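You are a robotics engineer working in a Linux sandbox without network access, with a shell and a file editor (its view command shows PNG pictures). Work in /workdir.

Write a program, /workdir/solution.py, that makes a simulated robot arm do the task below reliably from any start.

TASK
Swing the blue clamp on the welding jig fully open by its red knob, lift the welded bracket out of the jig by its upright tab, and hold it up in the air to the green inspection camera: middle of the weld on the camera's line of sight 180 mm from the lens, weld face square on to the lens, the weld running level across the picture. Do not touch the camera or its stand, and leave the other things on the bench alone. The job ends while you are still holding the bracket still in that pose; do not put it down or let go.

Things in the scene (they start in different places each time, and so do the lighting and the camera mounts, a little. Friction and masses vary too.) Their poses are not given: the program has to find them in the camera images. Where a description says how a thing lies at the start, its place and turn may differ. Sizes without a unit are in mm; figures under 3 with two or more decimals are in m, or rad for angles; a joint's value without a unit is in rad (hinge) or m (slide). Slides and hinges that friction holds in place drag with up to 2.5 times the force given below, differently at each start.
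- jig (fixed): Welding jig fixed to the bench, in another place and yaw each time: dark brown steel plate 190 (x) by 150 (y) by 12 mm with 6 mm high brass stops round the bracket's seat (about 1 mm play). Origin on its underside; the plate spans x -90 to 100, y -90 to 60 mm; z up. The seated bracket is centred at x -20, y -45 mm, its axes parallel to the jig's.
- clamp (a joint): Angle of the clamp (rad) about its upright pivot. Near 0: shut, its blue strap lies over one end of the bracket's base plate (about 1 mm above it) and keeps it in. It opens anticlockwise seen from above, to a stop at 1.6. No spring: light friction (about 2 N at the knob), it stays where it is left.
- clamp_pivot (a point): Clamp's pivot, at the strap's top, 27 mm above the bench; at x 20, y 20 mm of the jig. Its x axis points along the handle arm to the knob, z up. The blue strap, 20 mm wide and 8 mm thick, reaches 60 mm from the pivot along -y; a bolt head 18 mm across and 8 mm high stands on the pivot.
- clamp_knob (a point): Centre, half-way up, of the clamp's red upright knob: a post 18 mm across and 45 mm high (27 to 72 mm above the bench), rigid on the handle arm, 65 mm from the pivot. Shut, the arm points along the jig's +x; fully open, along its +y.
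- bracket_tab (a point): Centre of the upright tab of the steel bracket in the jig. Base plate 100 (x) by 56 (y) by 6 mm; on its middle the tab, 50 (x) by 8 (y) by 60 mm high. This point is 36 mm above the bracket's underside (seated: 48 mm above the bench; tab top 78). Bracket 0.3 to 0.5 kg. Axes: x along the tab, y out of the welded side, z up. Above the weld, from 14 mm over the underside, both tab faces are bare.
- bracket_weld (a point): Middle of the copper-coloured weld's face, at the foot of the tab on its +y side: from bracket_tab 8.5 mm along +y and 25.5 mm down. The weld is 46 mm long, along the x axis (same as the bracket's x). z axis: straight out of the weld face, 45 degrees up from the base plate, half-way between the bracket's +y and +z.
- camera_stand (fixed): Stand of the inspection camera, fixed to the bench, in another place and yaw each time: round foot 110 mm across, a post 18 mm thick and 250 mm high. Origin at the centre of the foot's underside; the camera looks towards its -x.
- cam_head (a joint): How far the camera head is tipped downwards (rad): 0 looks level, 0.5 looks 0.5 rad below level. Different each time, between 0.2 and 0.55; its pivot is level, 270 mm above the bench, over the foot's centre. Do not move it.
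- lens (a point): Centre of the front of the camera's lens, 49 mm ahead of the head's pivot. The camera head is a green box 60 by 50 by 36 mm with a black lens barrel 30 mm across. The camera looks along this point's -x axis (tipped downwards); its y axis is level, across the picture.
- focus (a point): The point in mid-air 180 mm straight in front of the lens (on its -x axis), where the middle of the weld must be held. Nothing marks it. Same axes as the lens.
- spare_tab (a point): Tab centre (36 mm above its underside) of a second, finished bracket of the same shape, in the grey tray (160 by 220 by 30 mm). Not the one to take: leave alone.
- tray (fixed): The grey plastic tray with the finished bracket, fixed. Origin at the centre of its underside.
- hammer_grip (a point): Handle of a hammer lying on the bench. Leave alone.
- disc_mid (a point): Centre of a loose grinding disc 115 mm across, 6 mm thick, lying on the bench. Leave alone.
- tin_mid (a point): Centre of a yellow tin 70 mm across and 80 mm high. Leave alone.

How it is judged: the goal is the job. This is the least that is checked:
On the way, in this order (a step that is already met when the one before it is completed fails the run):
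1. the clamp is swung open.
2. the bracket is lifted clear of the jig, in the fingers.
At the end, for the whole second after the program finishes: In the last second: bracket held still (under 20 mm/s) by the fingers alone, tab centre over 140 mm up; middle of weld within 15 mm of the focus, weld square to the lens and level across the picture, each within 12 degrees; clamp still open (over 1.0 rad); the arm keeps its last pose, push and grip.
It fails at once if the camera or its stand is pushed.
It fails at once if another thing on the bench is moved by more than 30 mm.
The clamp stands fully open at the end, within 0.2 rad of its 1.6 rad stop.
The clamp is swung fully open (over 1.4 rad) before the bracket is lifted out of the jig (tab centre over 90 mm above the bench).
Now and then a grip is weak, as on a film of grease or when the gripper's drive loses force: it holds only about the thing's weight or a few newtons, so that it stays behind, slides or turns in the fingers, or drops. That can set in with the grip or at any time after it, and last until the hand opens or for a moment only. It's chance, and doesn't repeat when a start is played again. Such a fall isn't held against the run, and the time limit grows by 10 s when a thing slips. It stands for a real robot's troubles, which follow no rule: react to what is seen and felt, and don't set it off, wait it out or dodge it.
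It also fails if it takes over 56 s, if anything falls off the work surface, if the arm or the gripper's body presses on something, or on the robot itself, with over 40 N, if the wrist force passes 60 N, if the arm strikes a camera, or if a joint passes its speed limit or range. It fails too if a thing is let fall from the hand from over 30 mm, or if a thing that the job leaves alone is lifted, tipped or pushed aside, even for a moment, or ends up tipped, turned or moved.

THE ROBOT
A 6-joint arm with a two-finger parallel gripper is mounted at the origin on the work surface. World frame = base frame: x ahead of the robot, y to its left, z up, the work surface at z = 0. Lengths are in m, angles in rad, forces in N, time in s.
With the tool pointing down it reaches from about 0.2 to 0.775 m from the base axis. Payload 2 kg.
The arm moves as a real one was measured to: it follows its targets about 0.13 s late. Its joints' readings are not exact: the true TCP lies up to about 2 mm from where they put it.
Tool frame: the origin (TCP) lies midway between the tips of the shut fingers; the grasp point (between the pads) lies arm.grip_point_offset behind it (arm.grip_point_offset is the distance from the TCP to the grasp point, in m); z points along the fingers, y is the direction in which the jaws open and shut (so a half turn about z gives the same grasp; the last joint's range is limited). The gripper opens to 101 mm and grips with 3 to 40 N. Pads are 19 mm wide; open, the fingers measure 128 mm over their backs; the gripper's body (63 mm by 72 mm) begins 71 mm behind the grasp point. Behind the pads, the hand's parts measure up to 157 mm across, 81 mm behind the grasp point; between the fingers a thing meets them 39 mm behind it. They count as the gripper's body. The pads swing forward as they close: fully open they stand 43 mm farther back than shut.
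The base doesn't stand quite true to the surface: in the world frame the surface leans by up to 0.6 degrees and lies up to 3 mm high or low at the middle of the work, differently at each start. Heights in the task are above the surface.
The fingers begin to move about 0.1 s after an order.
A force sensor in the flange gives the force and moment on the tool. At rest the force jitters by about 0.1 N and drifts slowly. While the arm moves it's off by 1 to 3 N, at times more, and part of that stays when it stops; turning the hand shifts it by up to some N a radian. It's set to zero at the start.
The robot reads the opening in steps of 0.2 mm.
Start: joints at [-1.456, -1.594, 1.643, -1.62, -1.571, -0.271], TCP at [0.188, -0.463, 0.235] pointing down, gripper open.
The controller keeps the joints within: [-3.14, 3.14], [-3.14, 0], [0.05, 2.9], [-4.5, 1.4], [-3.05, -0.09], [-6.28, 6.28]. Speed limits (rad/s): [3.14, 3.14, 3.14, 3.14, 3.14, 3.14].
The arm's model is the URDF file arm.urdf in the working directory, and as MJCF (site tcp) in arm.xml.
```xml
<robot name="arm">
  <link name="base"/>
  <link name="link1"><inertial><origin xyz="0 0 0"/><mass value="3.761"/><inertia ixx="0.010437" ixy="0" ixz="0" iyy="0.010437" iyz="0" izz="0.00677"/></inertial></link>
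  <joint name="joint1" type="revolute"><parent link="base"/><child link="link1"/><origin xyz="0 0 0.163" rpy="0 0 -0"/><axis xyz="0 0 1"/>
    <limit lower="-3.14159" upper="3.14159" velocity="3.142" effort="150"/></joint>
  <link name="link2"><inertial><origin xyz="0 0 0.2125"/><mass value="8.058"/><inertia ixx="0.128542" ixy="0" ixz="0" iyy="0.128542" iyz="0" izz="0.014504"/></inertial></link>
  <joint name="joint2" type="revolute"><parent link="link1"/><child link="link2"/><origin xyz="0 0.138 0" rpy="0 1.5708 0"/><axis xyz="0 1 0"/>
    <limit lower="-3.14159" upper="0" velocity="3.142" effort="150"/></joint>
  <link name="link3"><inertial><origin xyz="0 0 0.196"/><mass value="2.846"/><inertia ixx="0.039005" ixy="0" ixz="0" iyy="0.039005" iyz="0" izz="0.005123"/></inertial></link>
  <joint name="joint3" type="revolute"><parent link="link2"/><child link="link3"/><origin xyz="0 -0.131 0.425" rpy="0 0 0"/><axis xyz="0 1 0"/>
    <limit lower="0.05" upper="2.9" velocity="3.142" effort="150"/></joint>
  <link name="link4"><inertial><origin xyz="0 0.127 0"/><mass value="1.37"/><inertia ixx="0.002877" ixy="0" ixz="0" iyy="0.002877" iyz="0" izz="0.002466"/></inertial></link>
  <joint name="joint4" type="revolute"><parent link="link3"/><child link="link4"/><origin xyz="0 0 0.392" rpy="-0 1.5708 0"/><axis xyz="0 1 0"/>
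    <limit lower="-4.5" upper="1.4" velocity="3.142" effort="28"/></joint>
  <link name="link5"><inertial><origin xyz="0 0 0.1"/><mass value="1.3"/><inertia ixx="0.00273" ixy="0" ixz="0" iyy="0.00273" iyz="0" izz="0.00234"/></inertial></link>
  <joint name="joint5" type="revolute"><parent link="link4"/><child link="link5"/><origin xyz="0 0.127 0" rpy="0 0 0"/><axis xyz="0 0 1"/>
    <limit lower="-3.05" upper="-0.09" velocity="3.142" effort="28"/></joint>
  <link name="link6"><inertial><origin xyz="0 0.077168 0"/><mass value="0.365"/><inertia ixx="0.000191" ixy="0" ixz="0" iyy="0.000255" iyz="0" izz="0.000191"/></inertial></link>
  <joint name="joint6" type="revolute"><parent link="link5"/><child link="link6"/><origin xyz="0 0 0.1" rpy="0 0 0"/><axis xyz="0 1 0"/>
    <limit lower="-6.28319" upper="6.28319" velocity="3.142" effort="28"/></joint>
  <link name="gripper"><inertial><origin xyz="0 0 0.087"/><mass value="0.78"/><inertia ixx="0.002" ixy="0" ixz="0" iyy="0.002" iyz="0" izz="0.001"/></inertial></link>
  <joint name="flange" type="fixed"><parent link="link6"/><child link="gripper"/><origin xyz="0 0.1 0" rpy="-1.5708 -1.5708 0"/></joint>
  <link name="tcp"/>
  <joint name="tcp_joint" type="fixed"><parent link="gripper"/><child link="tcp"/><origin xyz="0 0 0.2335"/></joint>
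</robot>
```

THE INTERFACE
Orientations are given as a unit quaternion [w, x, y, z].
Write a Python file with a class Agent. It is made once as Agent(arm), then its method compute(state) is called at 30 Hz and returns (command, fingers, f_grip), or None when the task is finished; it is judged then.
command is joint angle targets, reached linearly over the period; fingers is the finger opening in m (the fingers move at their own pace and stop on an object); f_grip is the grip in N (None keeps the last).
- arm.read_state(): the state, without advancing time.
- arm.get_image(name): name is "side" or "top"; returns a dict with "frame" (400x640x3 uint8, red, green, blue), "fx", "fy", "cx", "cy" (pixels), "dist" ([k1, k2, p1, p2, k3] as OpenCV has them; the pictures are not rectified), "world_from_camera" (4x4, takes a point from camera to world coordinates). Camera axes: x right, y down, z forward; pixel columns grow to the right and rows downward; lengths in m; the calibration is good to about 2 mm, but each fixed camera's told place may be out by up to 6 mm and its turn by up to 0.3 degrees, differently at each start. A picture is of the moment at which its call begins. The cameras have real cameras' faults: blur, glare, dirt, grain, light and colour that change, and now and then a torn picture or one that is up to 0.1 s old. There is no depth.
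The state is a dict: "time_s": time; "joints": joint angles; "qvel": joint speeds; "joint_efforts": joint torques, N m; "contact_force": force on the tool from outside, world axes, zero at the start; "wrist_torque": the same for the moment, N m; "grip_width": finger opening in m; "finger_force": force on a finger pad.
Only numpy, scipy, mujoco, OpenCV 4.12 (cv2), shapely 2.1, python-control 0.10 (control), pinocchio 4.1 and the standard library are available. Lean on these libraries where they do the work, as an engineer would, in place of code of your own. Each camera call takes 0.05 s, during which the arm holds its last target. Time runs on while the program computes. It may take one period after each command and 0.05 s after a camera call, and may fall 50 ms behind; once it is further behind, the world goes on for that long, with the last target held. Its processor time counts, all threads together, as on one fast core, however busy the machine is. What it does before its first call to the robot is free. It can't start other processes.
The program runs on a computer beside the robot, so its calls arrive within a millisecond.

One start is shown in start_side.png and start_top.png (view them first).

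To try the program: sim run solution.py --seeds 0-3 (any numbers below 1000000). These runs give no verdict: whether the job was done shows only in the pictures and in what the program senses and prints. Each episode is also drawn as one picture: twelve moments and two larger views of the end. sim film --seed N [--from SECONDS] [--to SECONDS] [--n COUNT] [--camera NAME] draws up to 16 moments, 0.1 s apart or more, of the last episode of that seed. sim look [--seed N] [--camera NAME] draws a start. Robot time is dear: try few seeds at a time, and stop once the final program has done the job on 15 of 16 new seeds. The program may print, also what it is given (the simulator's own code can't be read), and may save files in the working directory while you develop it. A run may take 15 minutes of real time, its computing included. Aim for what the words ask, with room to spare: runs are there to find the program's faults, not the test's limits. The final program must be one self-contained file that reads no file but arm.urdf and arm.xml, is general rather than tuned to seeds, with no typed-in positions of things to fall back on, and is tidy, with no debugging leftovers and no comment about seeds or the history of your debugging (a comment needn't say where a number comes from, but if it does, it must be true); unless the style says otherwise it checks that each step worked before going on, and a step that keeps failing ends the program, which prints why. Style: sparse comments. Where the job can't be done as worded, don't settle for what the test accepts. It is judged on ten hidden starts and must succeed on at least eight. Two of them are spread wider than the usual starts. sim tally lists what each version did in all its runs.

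View /workdir/start_side.png

View /workdir/start_top.png

```bash
cd /workdir; ls -la; cat arm.xml; sim --help; sim run --help; sim look --help; sim film --help; nproc
```

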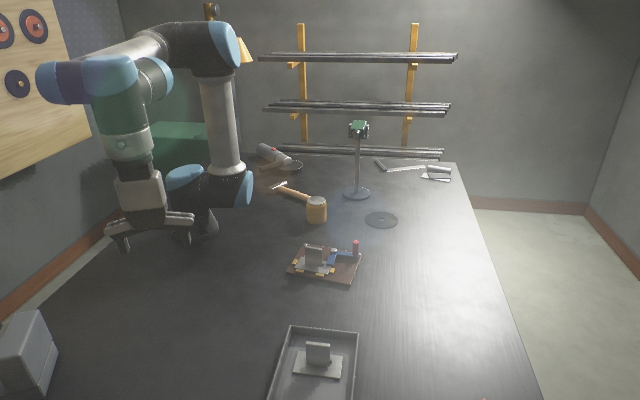

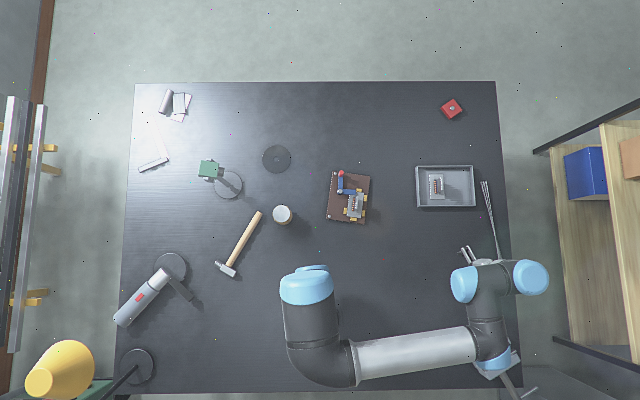

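```text
total 676
drwxr-xr-x  3 agent agent   4096 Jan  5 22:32 .
drwxr-xr-x 23 root  root    4096 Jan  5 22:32 ..
-rw-r--r--  1 agent agent   2854 Jan  1  1970 arm.urdf
-rw-r--r--  1 agent agent   1909 Jan  1  1970 arm.xml
drwxr-xr-x  2 agent agent   4096 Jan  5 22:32 pics
-rw-r--r--  1 agent agent 313752 Jan  1  1970 start_side.png
-rw-r--r--  1 agent agent 353138 Jan  1  1970 start_top.png
<mujoco model="arm">
  <compiler angle="radian" eulerseq="XYZ"/>
  <worldbody>
    <body name="link1" pos="0 0 0.163" euler="0 0 -0">
      <joint name="joint1" axis="0 0 1" range="-3.14159 3.14159" armature="2.91"/>
      <inertial pos="0 0 0" mass="3.761" fullinertia="0.010437 0.010437 0.00677 0 0 0"/>
      <body name="link2" pos="0 0.138 0" euler="0 1.5708 0">
        <joint name="joint2" axis="0 1 0" range="-3.14159 0" armature="2.91"/>
        <inertial pos="0 0 0.2125" mass="8.058" fullinertia="0.128542 0.128542 0.014504 0 0 0"/>
        <body name="link3" pos="0 -0.131 0.425" euler="0 0 0">
          <joint name="joint3" axis="0 1 0" range="0.05 2.9" armature="2.58"/>
          <inertial pos="0 0 0.196" mass="2.846" fullinertia="0.039005 0.039005 0.005123 0 0 0"/>
          <body name="link4" pos="0 0 0.392" euler="-0 1.5708 0">
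            <joint name="joint4" axis="0 1 0" range="-4.5 1.4" armature="0.302"/>
            <inertial pos="0 0.127 0" mass="1.37" fullinertia="0.002877 0.002877 0.002466 0 0 0"/>
            <body name="link5" pos="0 0.127 0" euler="0 0 0">
              <joint name="joint5" axis="0 0 1" range="-3.05 -0.09" armature="0.297"/>
              <inertial pos="0 0 0.1" mass="1.3" fullinertia="0.00273 0.00273 0.00234 0 0 0"/>
              <body name="link6" pos="0 0 0.1" euler="0 0 0">
                <joint name="joint6" axis="0 1 0" range="-6.28319 6.28319" armature="0.292"/>
                <inertial pos="0 0.077168 0" mass="0.365" fullinertia="0.000191 0.000255 0.000191 0 0 0"/>
                <body name="gripper" pos="0 0.1 0" euler="-1.5708 -1.5708 0">
                  <inertial pos="0 0 0.087" mass="0.78" diaginertia="0.002 0.002 0.001"/>
                  <site name="tcp" pos="0 0 0.2335"/>
                </body>
              </body>
            </body>
          </body>
        </body>
      </body>
    </body>
  </worldbody>
</mujoco>usage: sim [-h] {run,look,film,tally} ...

positional arguments:
  {run,look,film,tally}

options:
  -h, --help            show this help message and exit
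usage: sim run [-h] [--seeds SEEDS] [--film] program

positional arguments:
  program

options:
  -h, --help     show this help message and exit
  --seeds SEEDS
  --film
usage: sim look [-h] [--seed SEED] [--camera CAMERA]

options:
  -h, --help       show this help message and exit
  --seed SEED
  --camera CAMERA
usage: sim film [-h] [--seed SEED] [--from START] [--to STOP] [--n N]
                [--camera CAMERA]

options:
  -h, --help       show this help message and exit
  --seed SEED
  --from START
  --to STOP
  --n N
  --camera CAMERA
4
```

```bash
cd /workdir; mkdir -p data dev; cat > dev/grab.py <<'E'
import pickle, time, os, numpy as np
class Agent:
    def __init__(s, arm): s.arm=arm
    def compute(s, st):
        d={n:[] for n in ('side','top')}
        for i in range(6):
            for n in d: d[n].append(s.arm.get_image(n))
        key='%.5f'%d['top'][0]['world_from_camera'][0][3]
        pickle.dump(d,open('/workdir/data/g_%s.pkl'%key,'wb'))
        print('KEY',key,s.arm.grip_point_offset, [a for a in dir(s.arm) if a[0]!='_'])
        print(st)
        for n in d: print({k:v for k,v in d[n][0].items() if k!='frame'})
        return None
E
time sim run dev/grab.py --seeds 0-1; time sim look --seed 2; ls pics data; sim tally
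```

```text
seed 0: ran (1.9 s)
  peaks (forces smoothed over 0.04 s; joint_speed as a share of its limit): {'wrist_N': 0.02, 'joint_speed': 0.0}
  printed:
    KEY 0.22224 0.015 ['MotionError', 'get_image', 'grip_point_offset', 'read_state']
    {'time_s': 0.0, 'joints': array([-1.456308, -1.5939  ,  1.643412, -1.6203  , -1.5708  , -0.271308]), 'qvel': array([ 0.00200725, -0.00093556, -0.00405293, -0.0016996 , -0.00347109,
           -0.00031361]), 'joint_efforts': array([-8.82970718e-02, -2.12691463e+01, -2.25204250e+01, -2.40653019e+00,
           -1.87691033e-03,  3.13984052e-03]), 'contact_force': array([0., 0., 0.]), 'wrist_torque': array([-6.13475600e-05, -8.63179768e-04,  5.22146419e-04]), 'finger_force': 0.0, 'grip_width': 0.100788}
    {'fx': 385.01666666666665, 'fy': 385.1333333333334, 'cx': 322.5444444444445, 'cy': 201.2722222222222, 'dist': array([ 5.900e-03, -4.444e-02, -1.500e-04, -7.000e-05,  3.001e-02]), 'world_from_camera': array([[ 0.98866949,  0.07155915, -0.13195427,  0.60476693],
           [ 0.14978619, -0.41270307,  0.89846551, -1.04694373],
           [ 0.00983549, -0.90805036, -0.41874551,  0.65135254],
           [ 0.        ,  0.        ,  0.        ,  1.        ]])}
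    {'fx': 366.18, 'fy': 366.23, 'cx': 321.49, 'cy': 195.12, 'dist': array([-0.03299,  0.0374 ,  0.00034, -0.00014, -0.01302]), 'world_from_camera': array([[-0.00729611, -0.98309225,  0.18296554,  0.22224145],
           [-0.99996469,  0.00793561,  0.00276325, -0.02911797],
           [-0.00416848, -0.18293892, -0.98311544,  1.40983516],
           [ 0.        ,  0.        ,  0.        ,  1.        ]])}
seed 1: ran (1.9 s)
  peaks (forces smoothed over 0.04 s; joint_speed as a share of its limit): {'wrist_N': 0.03, 'joint_speed': 0.0}
  printed:
    KEY 0.21545 0.015 ['MotionError', 'get_image', 'grip_point_offset', 'read_state']
    {'time_s': 0.0, 'joints': array([-1.456296, -1.5939  ,  1.6434  , -1.6203  , -1.5708  , -0.271296]), 'qvel': array([-0.00117179,  0.00080932, -0.00368937,  0.00020783,  0.00333016,
            0.00303357]), 'joint_efforts': array([ 1.84563657e-01, -2.14942092e+01, -2.25019632e+01, -2.39630224e+00,
            2.20761082e-02,  7.43092311e-03]), 'contact_force': array([0., 0., 0.]), 'wrist_torque': array([0.01000474, 0.00666944, 0.0037699 ]), 'finger_force': 0.0, 'grip_width': 0.100788}
    {'fx': 385.01666666666665, 'fy': 385.1333333333334, 'cx': 322.5444444444445, 'cy': 201.2722222222222, 'dist': array([ 5.900e-03, -4.444e-02, -1.500e-04, -7.000e-05,  3.001e-02]), 'world_from_camera': array([[ 0.99026332,  0.0291289 , -0.13612515,  0.60940898],
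           [ 0.13508135, -0.43736844,  0.88907923, -1.02826722],
           [-0.03363894, -0.89881052, -0.4370447 ,  0.66902824],
           [ 0.        ,  0.        ,  0.        ,  1.        ]])}
    {'fx': 366.18, 'fy': 366.23, 'cx': 321.49, 'cy': 195.12, 'dist': array([-0.03299,  0.0374 ,  0.00034, -0.00014, -0.01302]), 'world_from_camera': array([[-2.01936079e-02, -9.83205433e-01,  1.81381626e-01,
             2.15446907e-01],
           [-9.99791278e-01,  2.04212061e-02, -6.12808950e-04,
            -1.02330758e-02],
           [-3.10151448e-03, -1.81356143e-01, -9.83412594e-01,
             1.43072042e+00],
           [ 0.00000000e+00,  0.00000000e+00,  0.00000000e+00,
             1.00000000e+00]])}
2 run
picture: /workdir/pics/look_1.png
data:
g_0.21545.pkl
g_0.22224.pkl

pics:
look_1.png
version 1, dev/grab.py: 2 runs, on seeds 0-1; peak wrist force 0 N, highest fall 0 mm, largest shift of a thing to be left alone 0 mm
The program as it stands hasn't run.

real	0m11.598s
user	0m0.033s
sys	0m0.004s

real	0m3.257s
user	0m0.047s
sys	0m0.011s
```

View /workdir/pics/look_1.png

```bash
cd /workdir; sed -i '/print(st)/d;/for n in d: print/d' dev/grab.py; sed -i 's/range(6)/range(5)/' dev/grab.py; sim run dev/grab.py --seeds 2-11 > log; mv data/g_0.22224.pkl data/s0.pkl; mv data/g_0.21545.pkl data/s1.pkl; i=2; for k in $(grep KEY log | awk '{print $2}'); do mv data/g_$k.pkl data/s$i.pkl; i=$((i+1)); done; ls data
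cat > dev/mont.py <<'E'
import pickle,cv2,numpy as np
for n in ('top','side'):
    im=[np.median([f['frame'] for f in pickle.load(open(f'data/s{i}.pkl','rb'))[n]],0).astype('u1')[...,::-1] for i in range(12)]
    cv2.imwrite(f'pics/m_{n}.png',np.vstack([np.hstack(im[i:i+3]) for i in range(0,12,3)]))
E
python3 dev/mont.py
```

View /workdir/pics/m_top.png

View /workdir/pics/m_side.png

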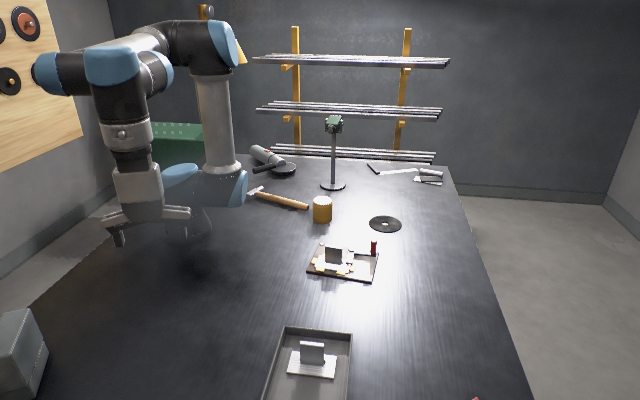

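```text
s0.pkl
s1.pkl
s10.pkl
s11.pkl
s2.pkl
s3.pkl
s4.pkl
s5.pkl
s6.pkl
s7.pkl
s8.pkl
s9.pkl
```

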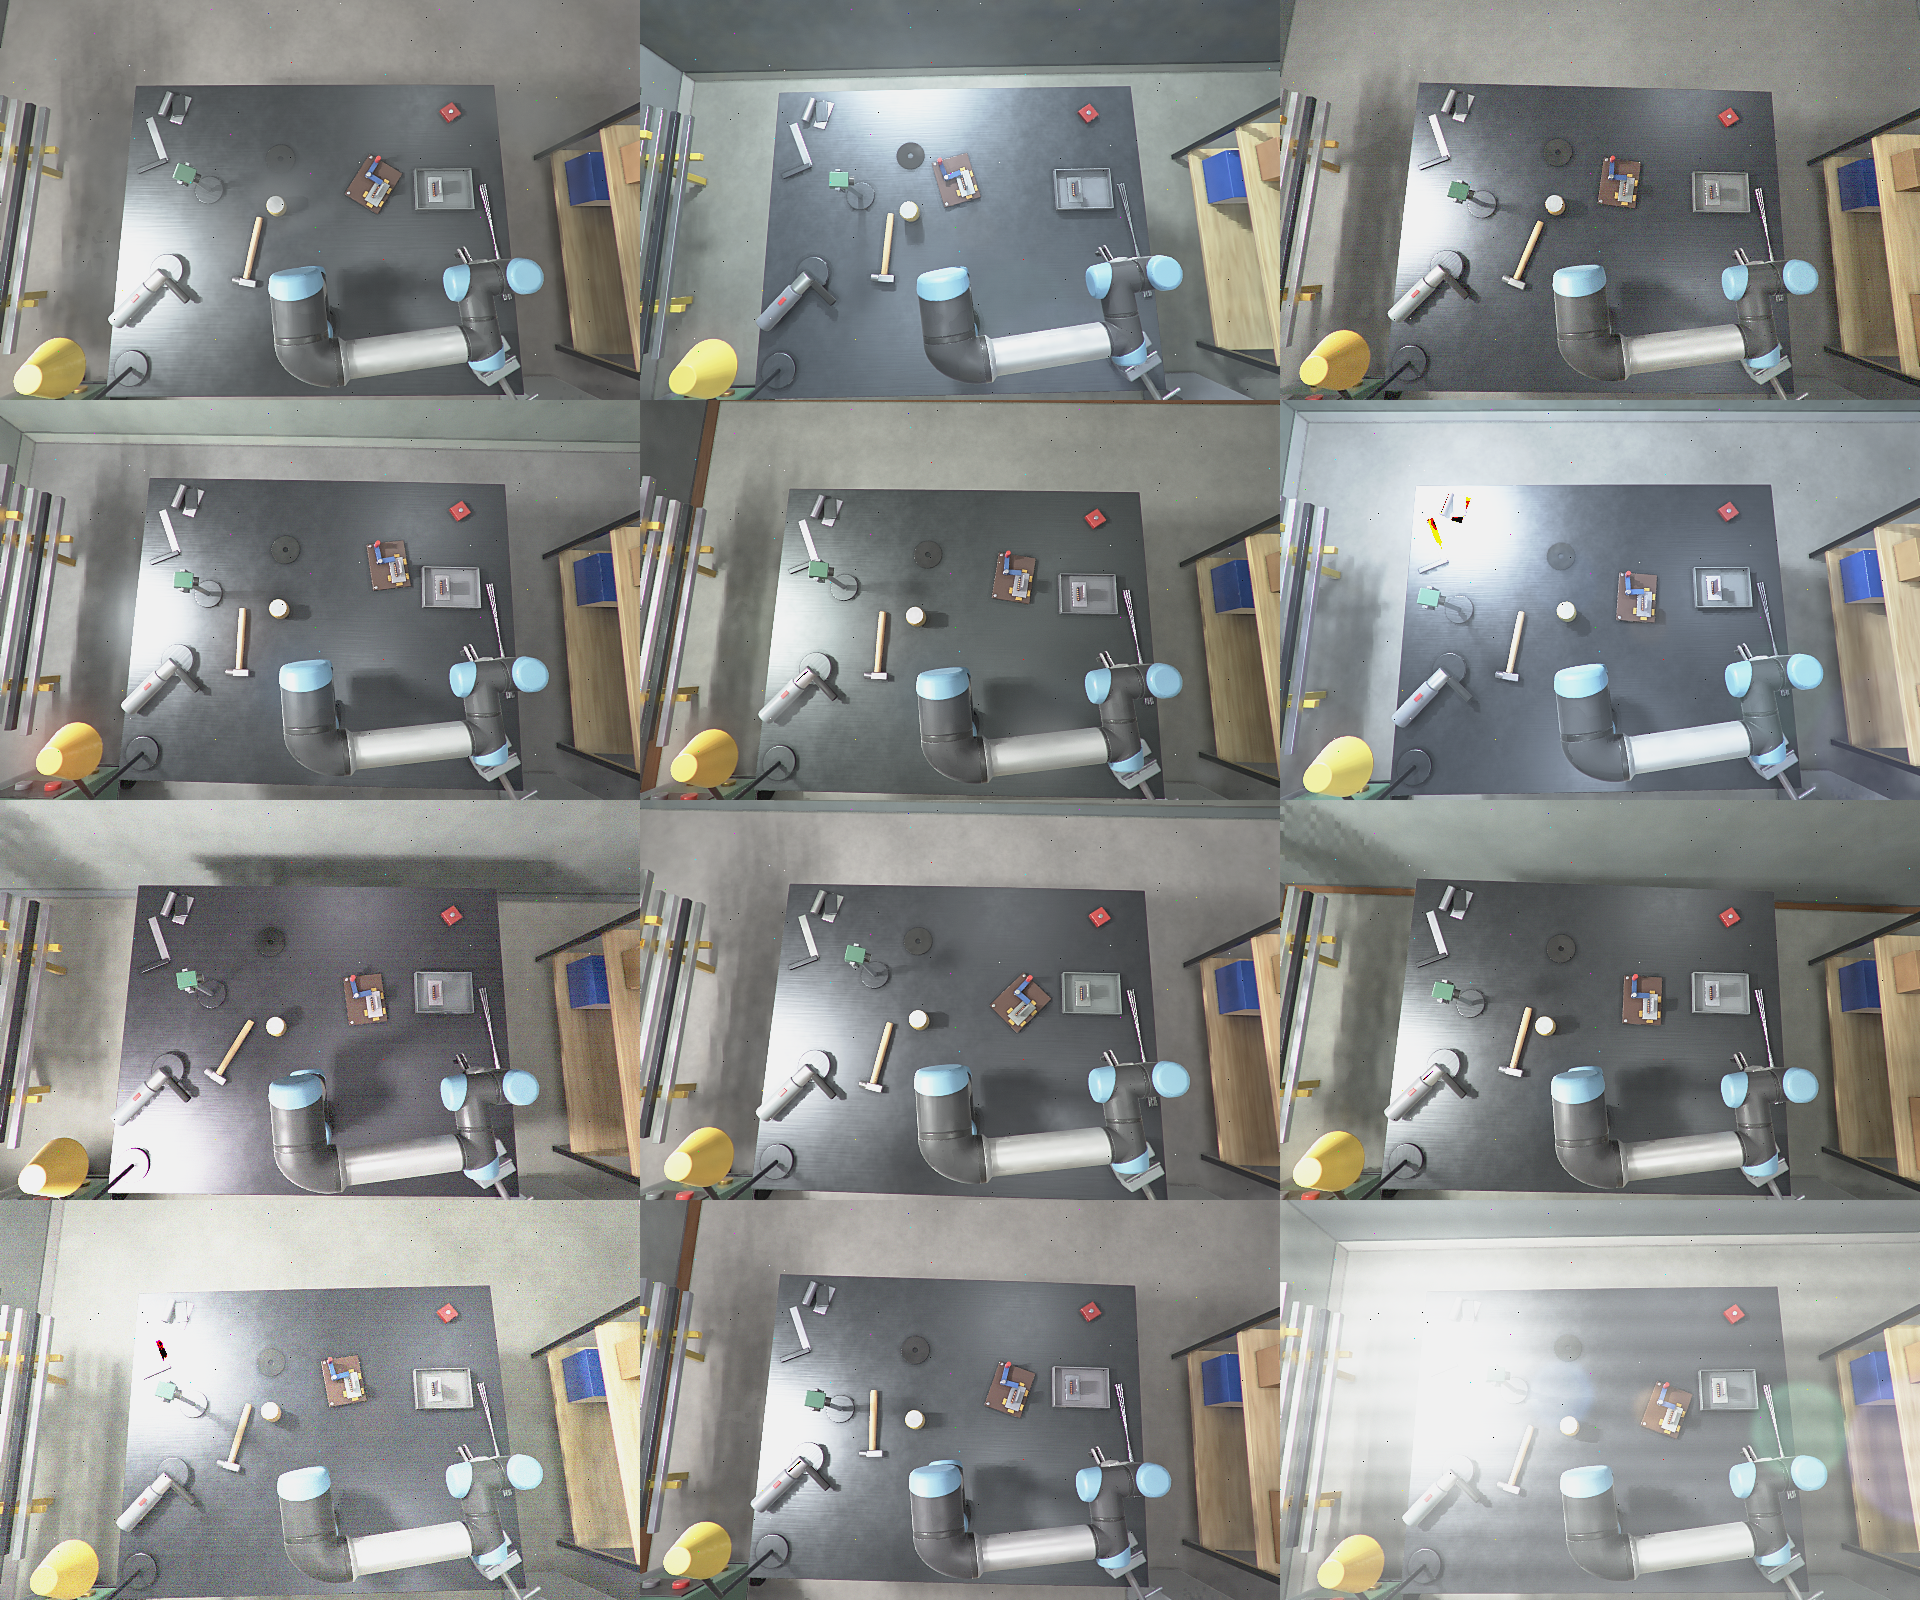

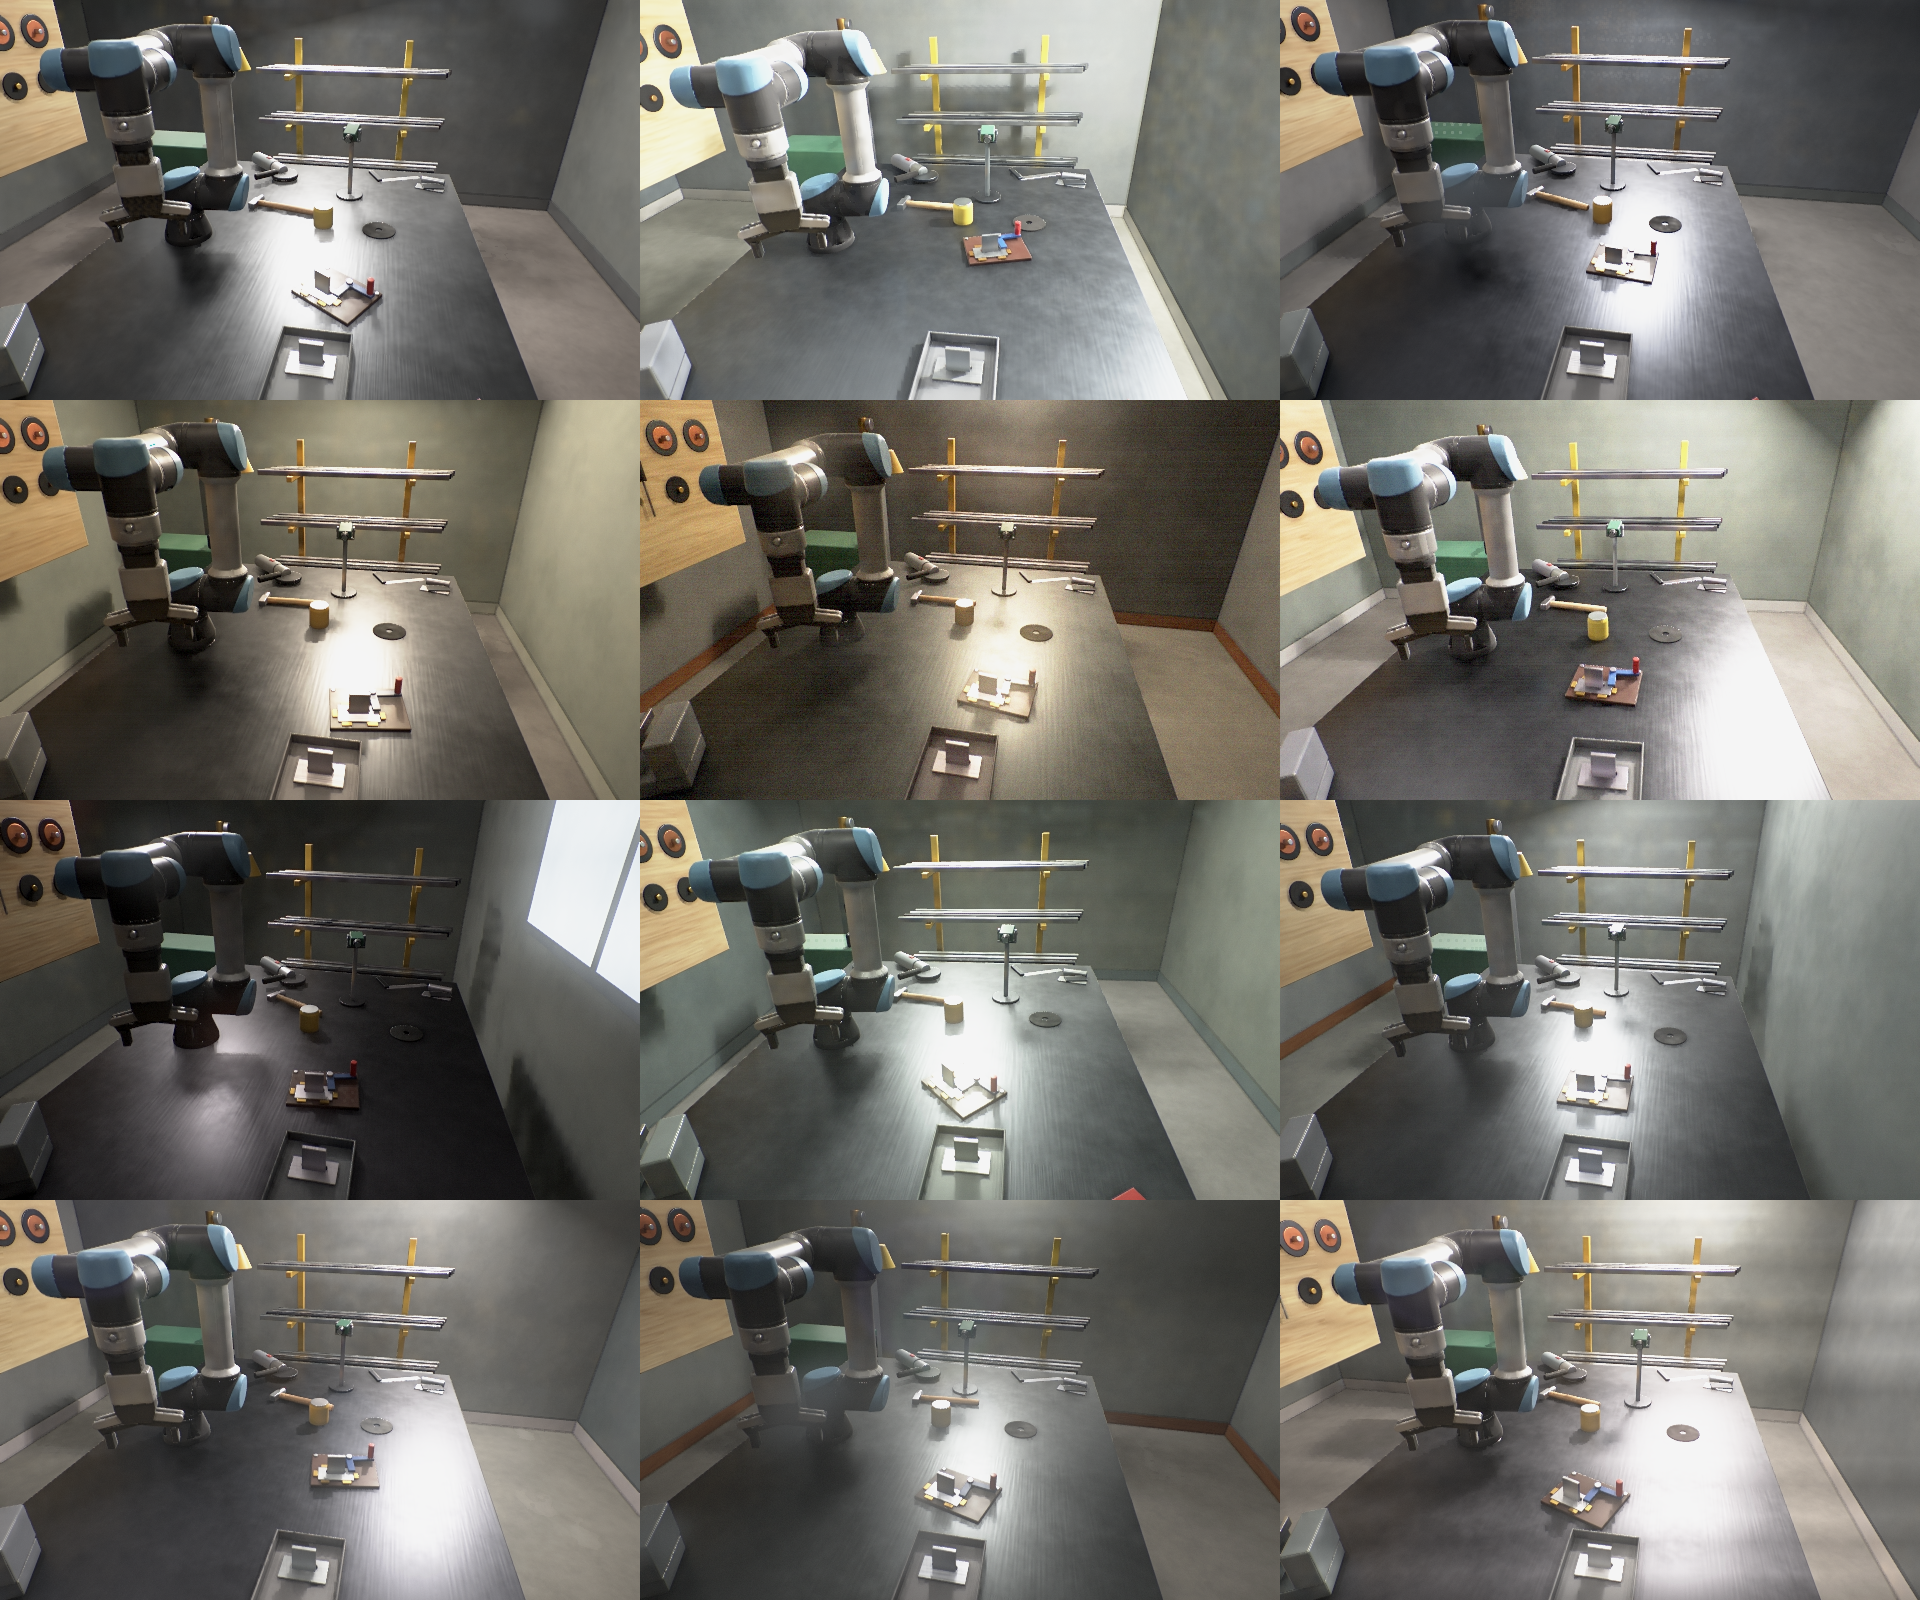

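```bash
cd /workdir; cat > dev/zoom.py <<'E'
import pickle,cv2,numpy as np
T=[(184,174),(198,180),(178,190),(183,180),(178,171),(148,197),(187,179),(215,154),(163,192),(166,191),(175,199),(213,175)]
S=[(352,132),(348,133),(334,124),(345,130),(367,130),(335,129),(356,139),(368,133),(337,133),(343,127),(327,127),(360,138)]
for n,P in (('top',T),('side',S)):
    out=[]
    for i,(u,v) in enumerate(P):
        im=np.mean([f['frame'] for f in pickle.load(open(f'data/s{i}.pkl','rb'))[n]],0).astype('u1')[...,::-1]
        if n=='top':u+=4
        out.append(cv2.resize(im[v-20:v+20,u-20:u+20],None,fx=12,fy=12,interpolation=cv2.INTER_CUBIC))
    cv2.imwrite(f'pics/z_{n}.png',np.vstack([np.hstack(out[i:i+4]) for i in range(0,12,4)]))
E
python3 dev/zoom.py; sim look --seed 0 --camera foo; sim film --seed 0 --n 1
```

View /workdir/pics/z_top.png

View /workdir/pics/z_side.png

```text
picture: /workdir/pics/part_0_0.png
refused: cameras: side, top
```

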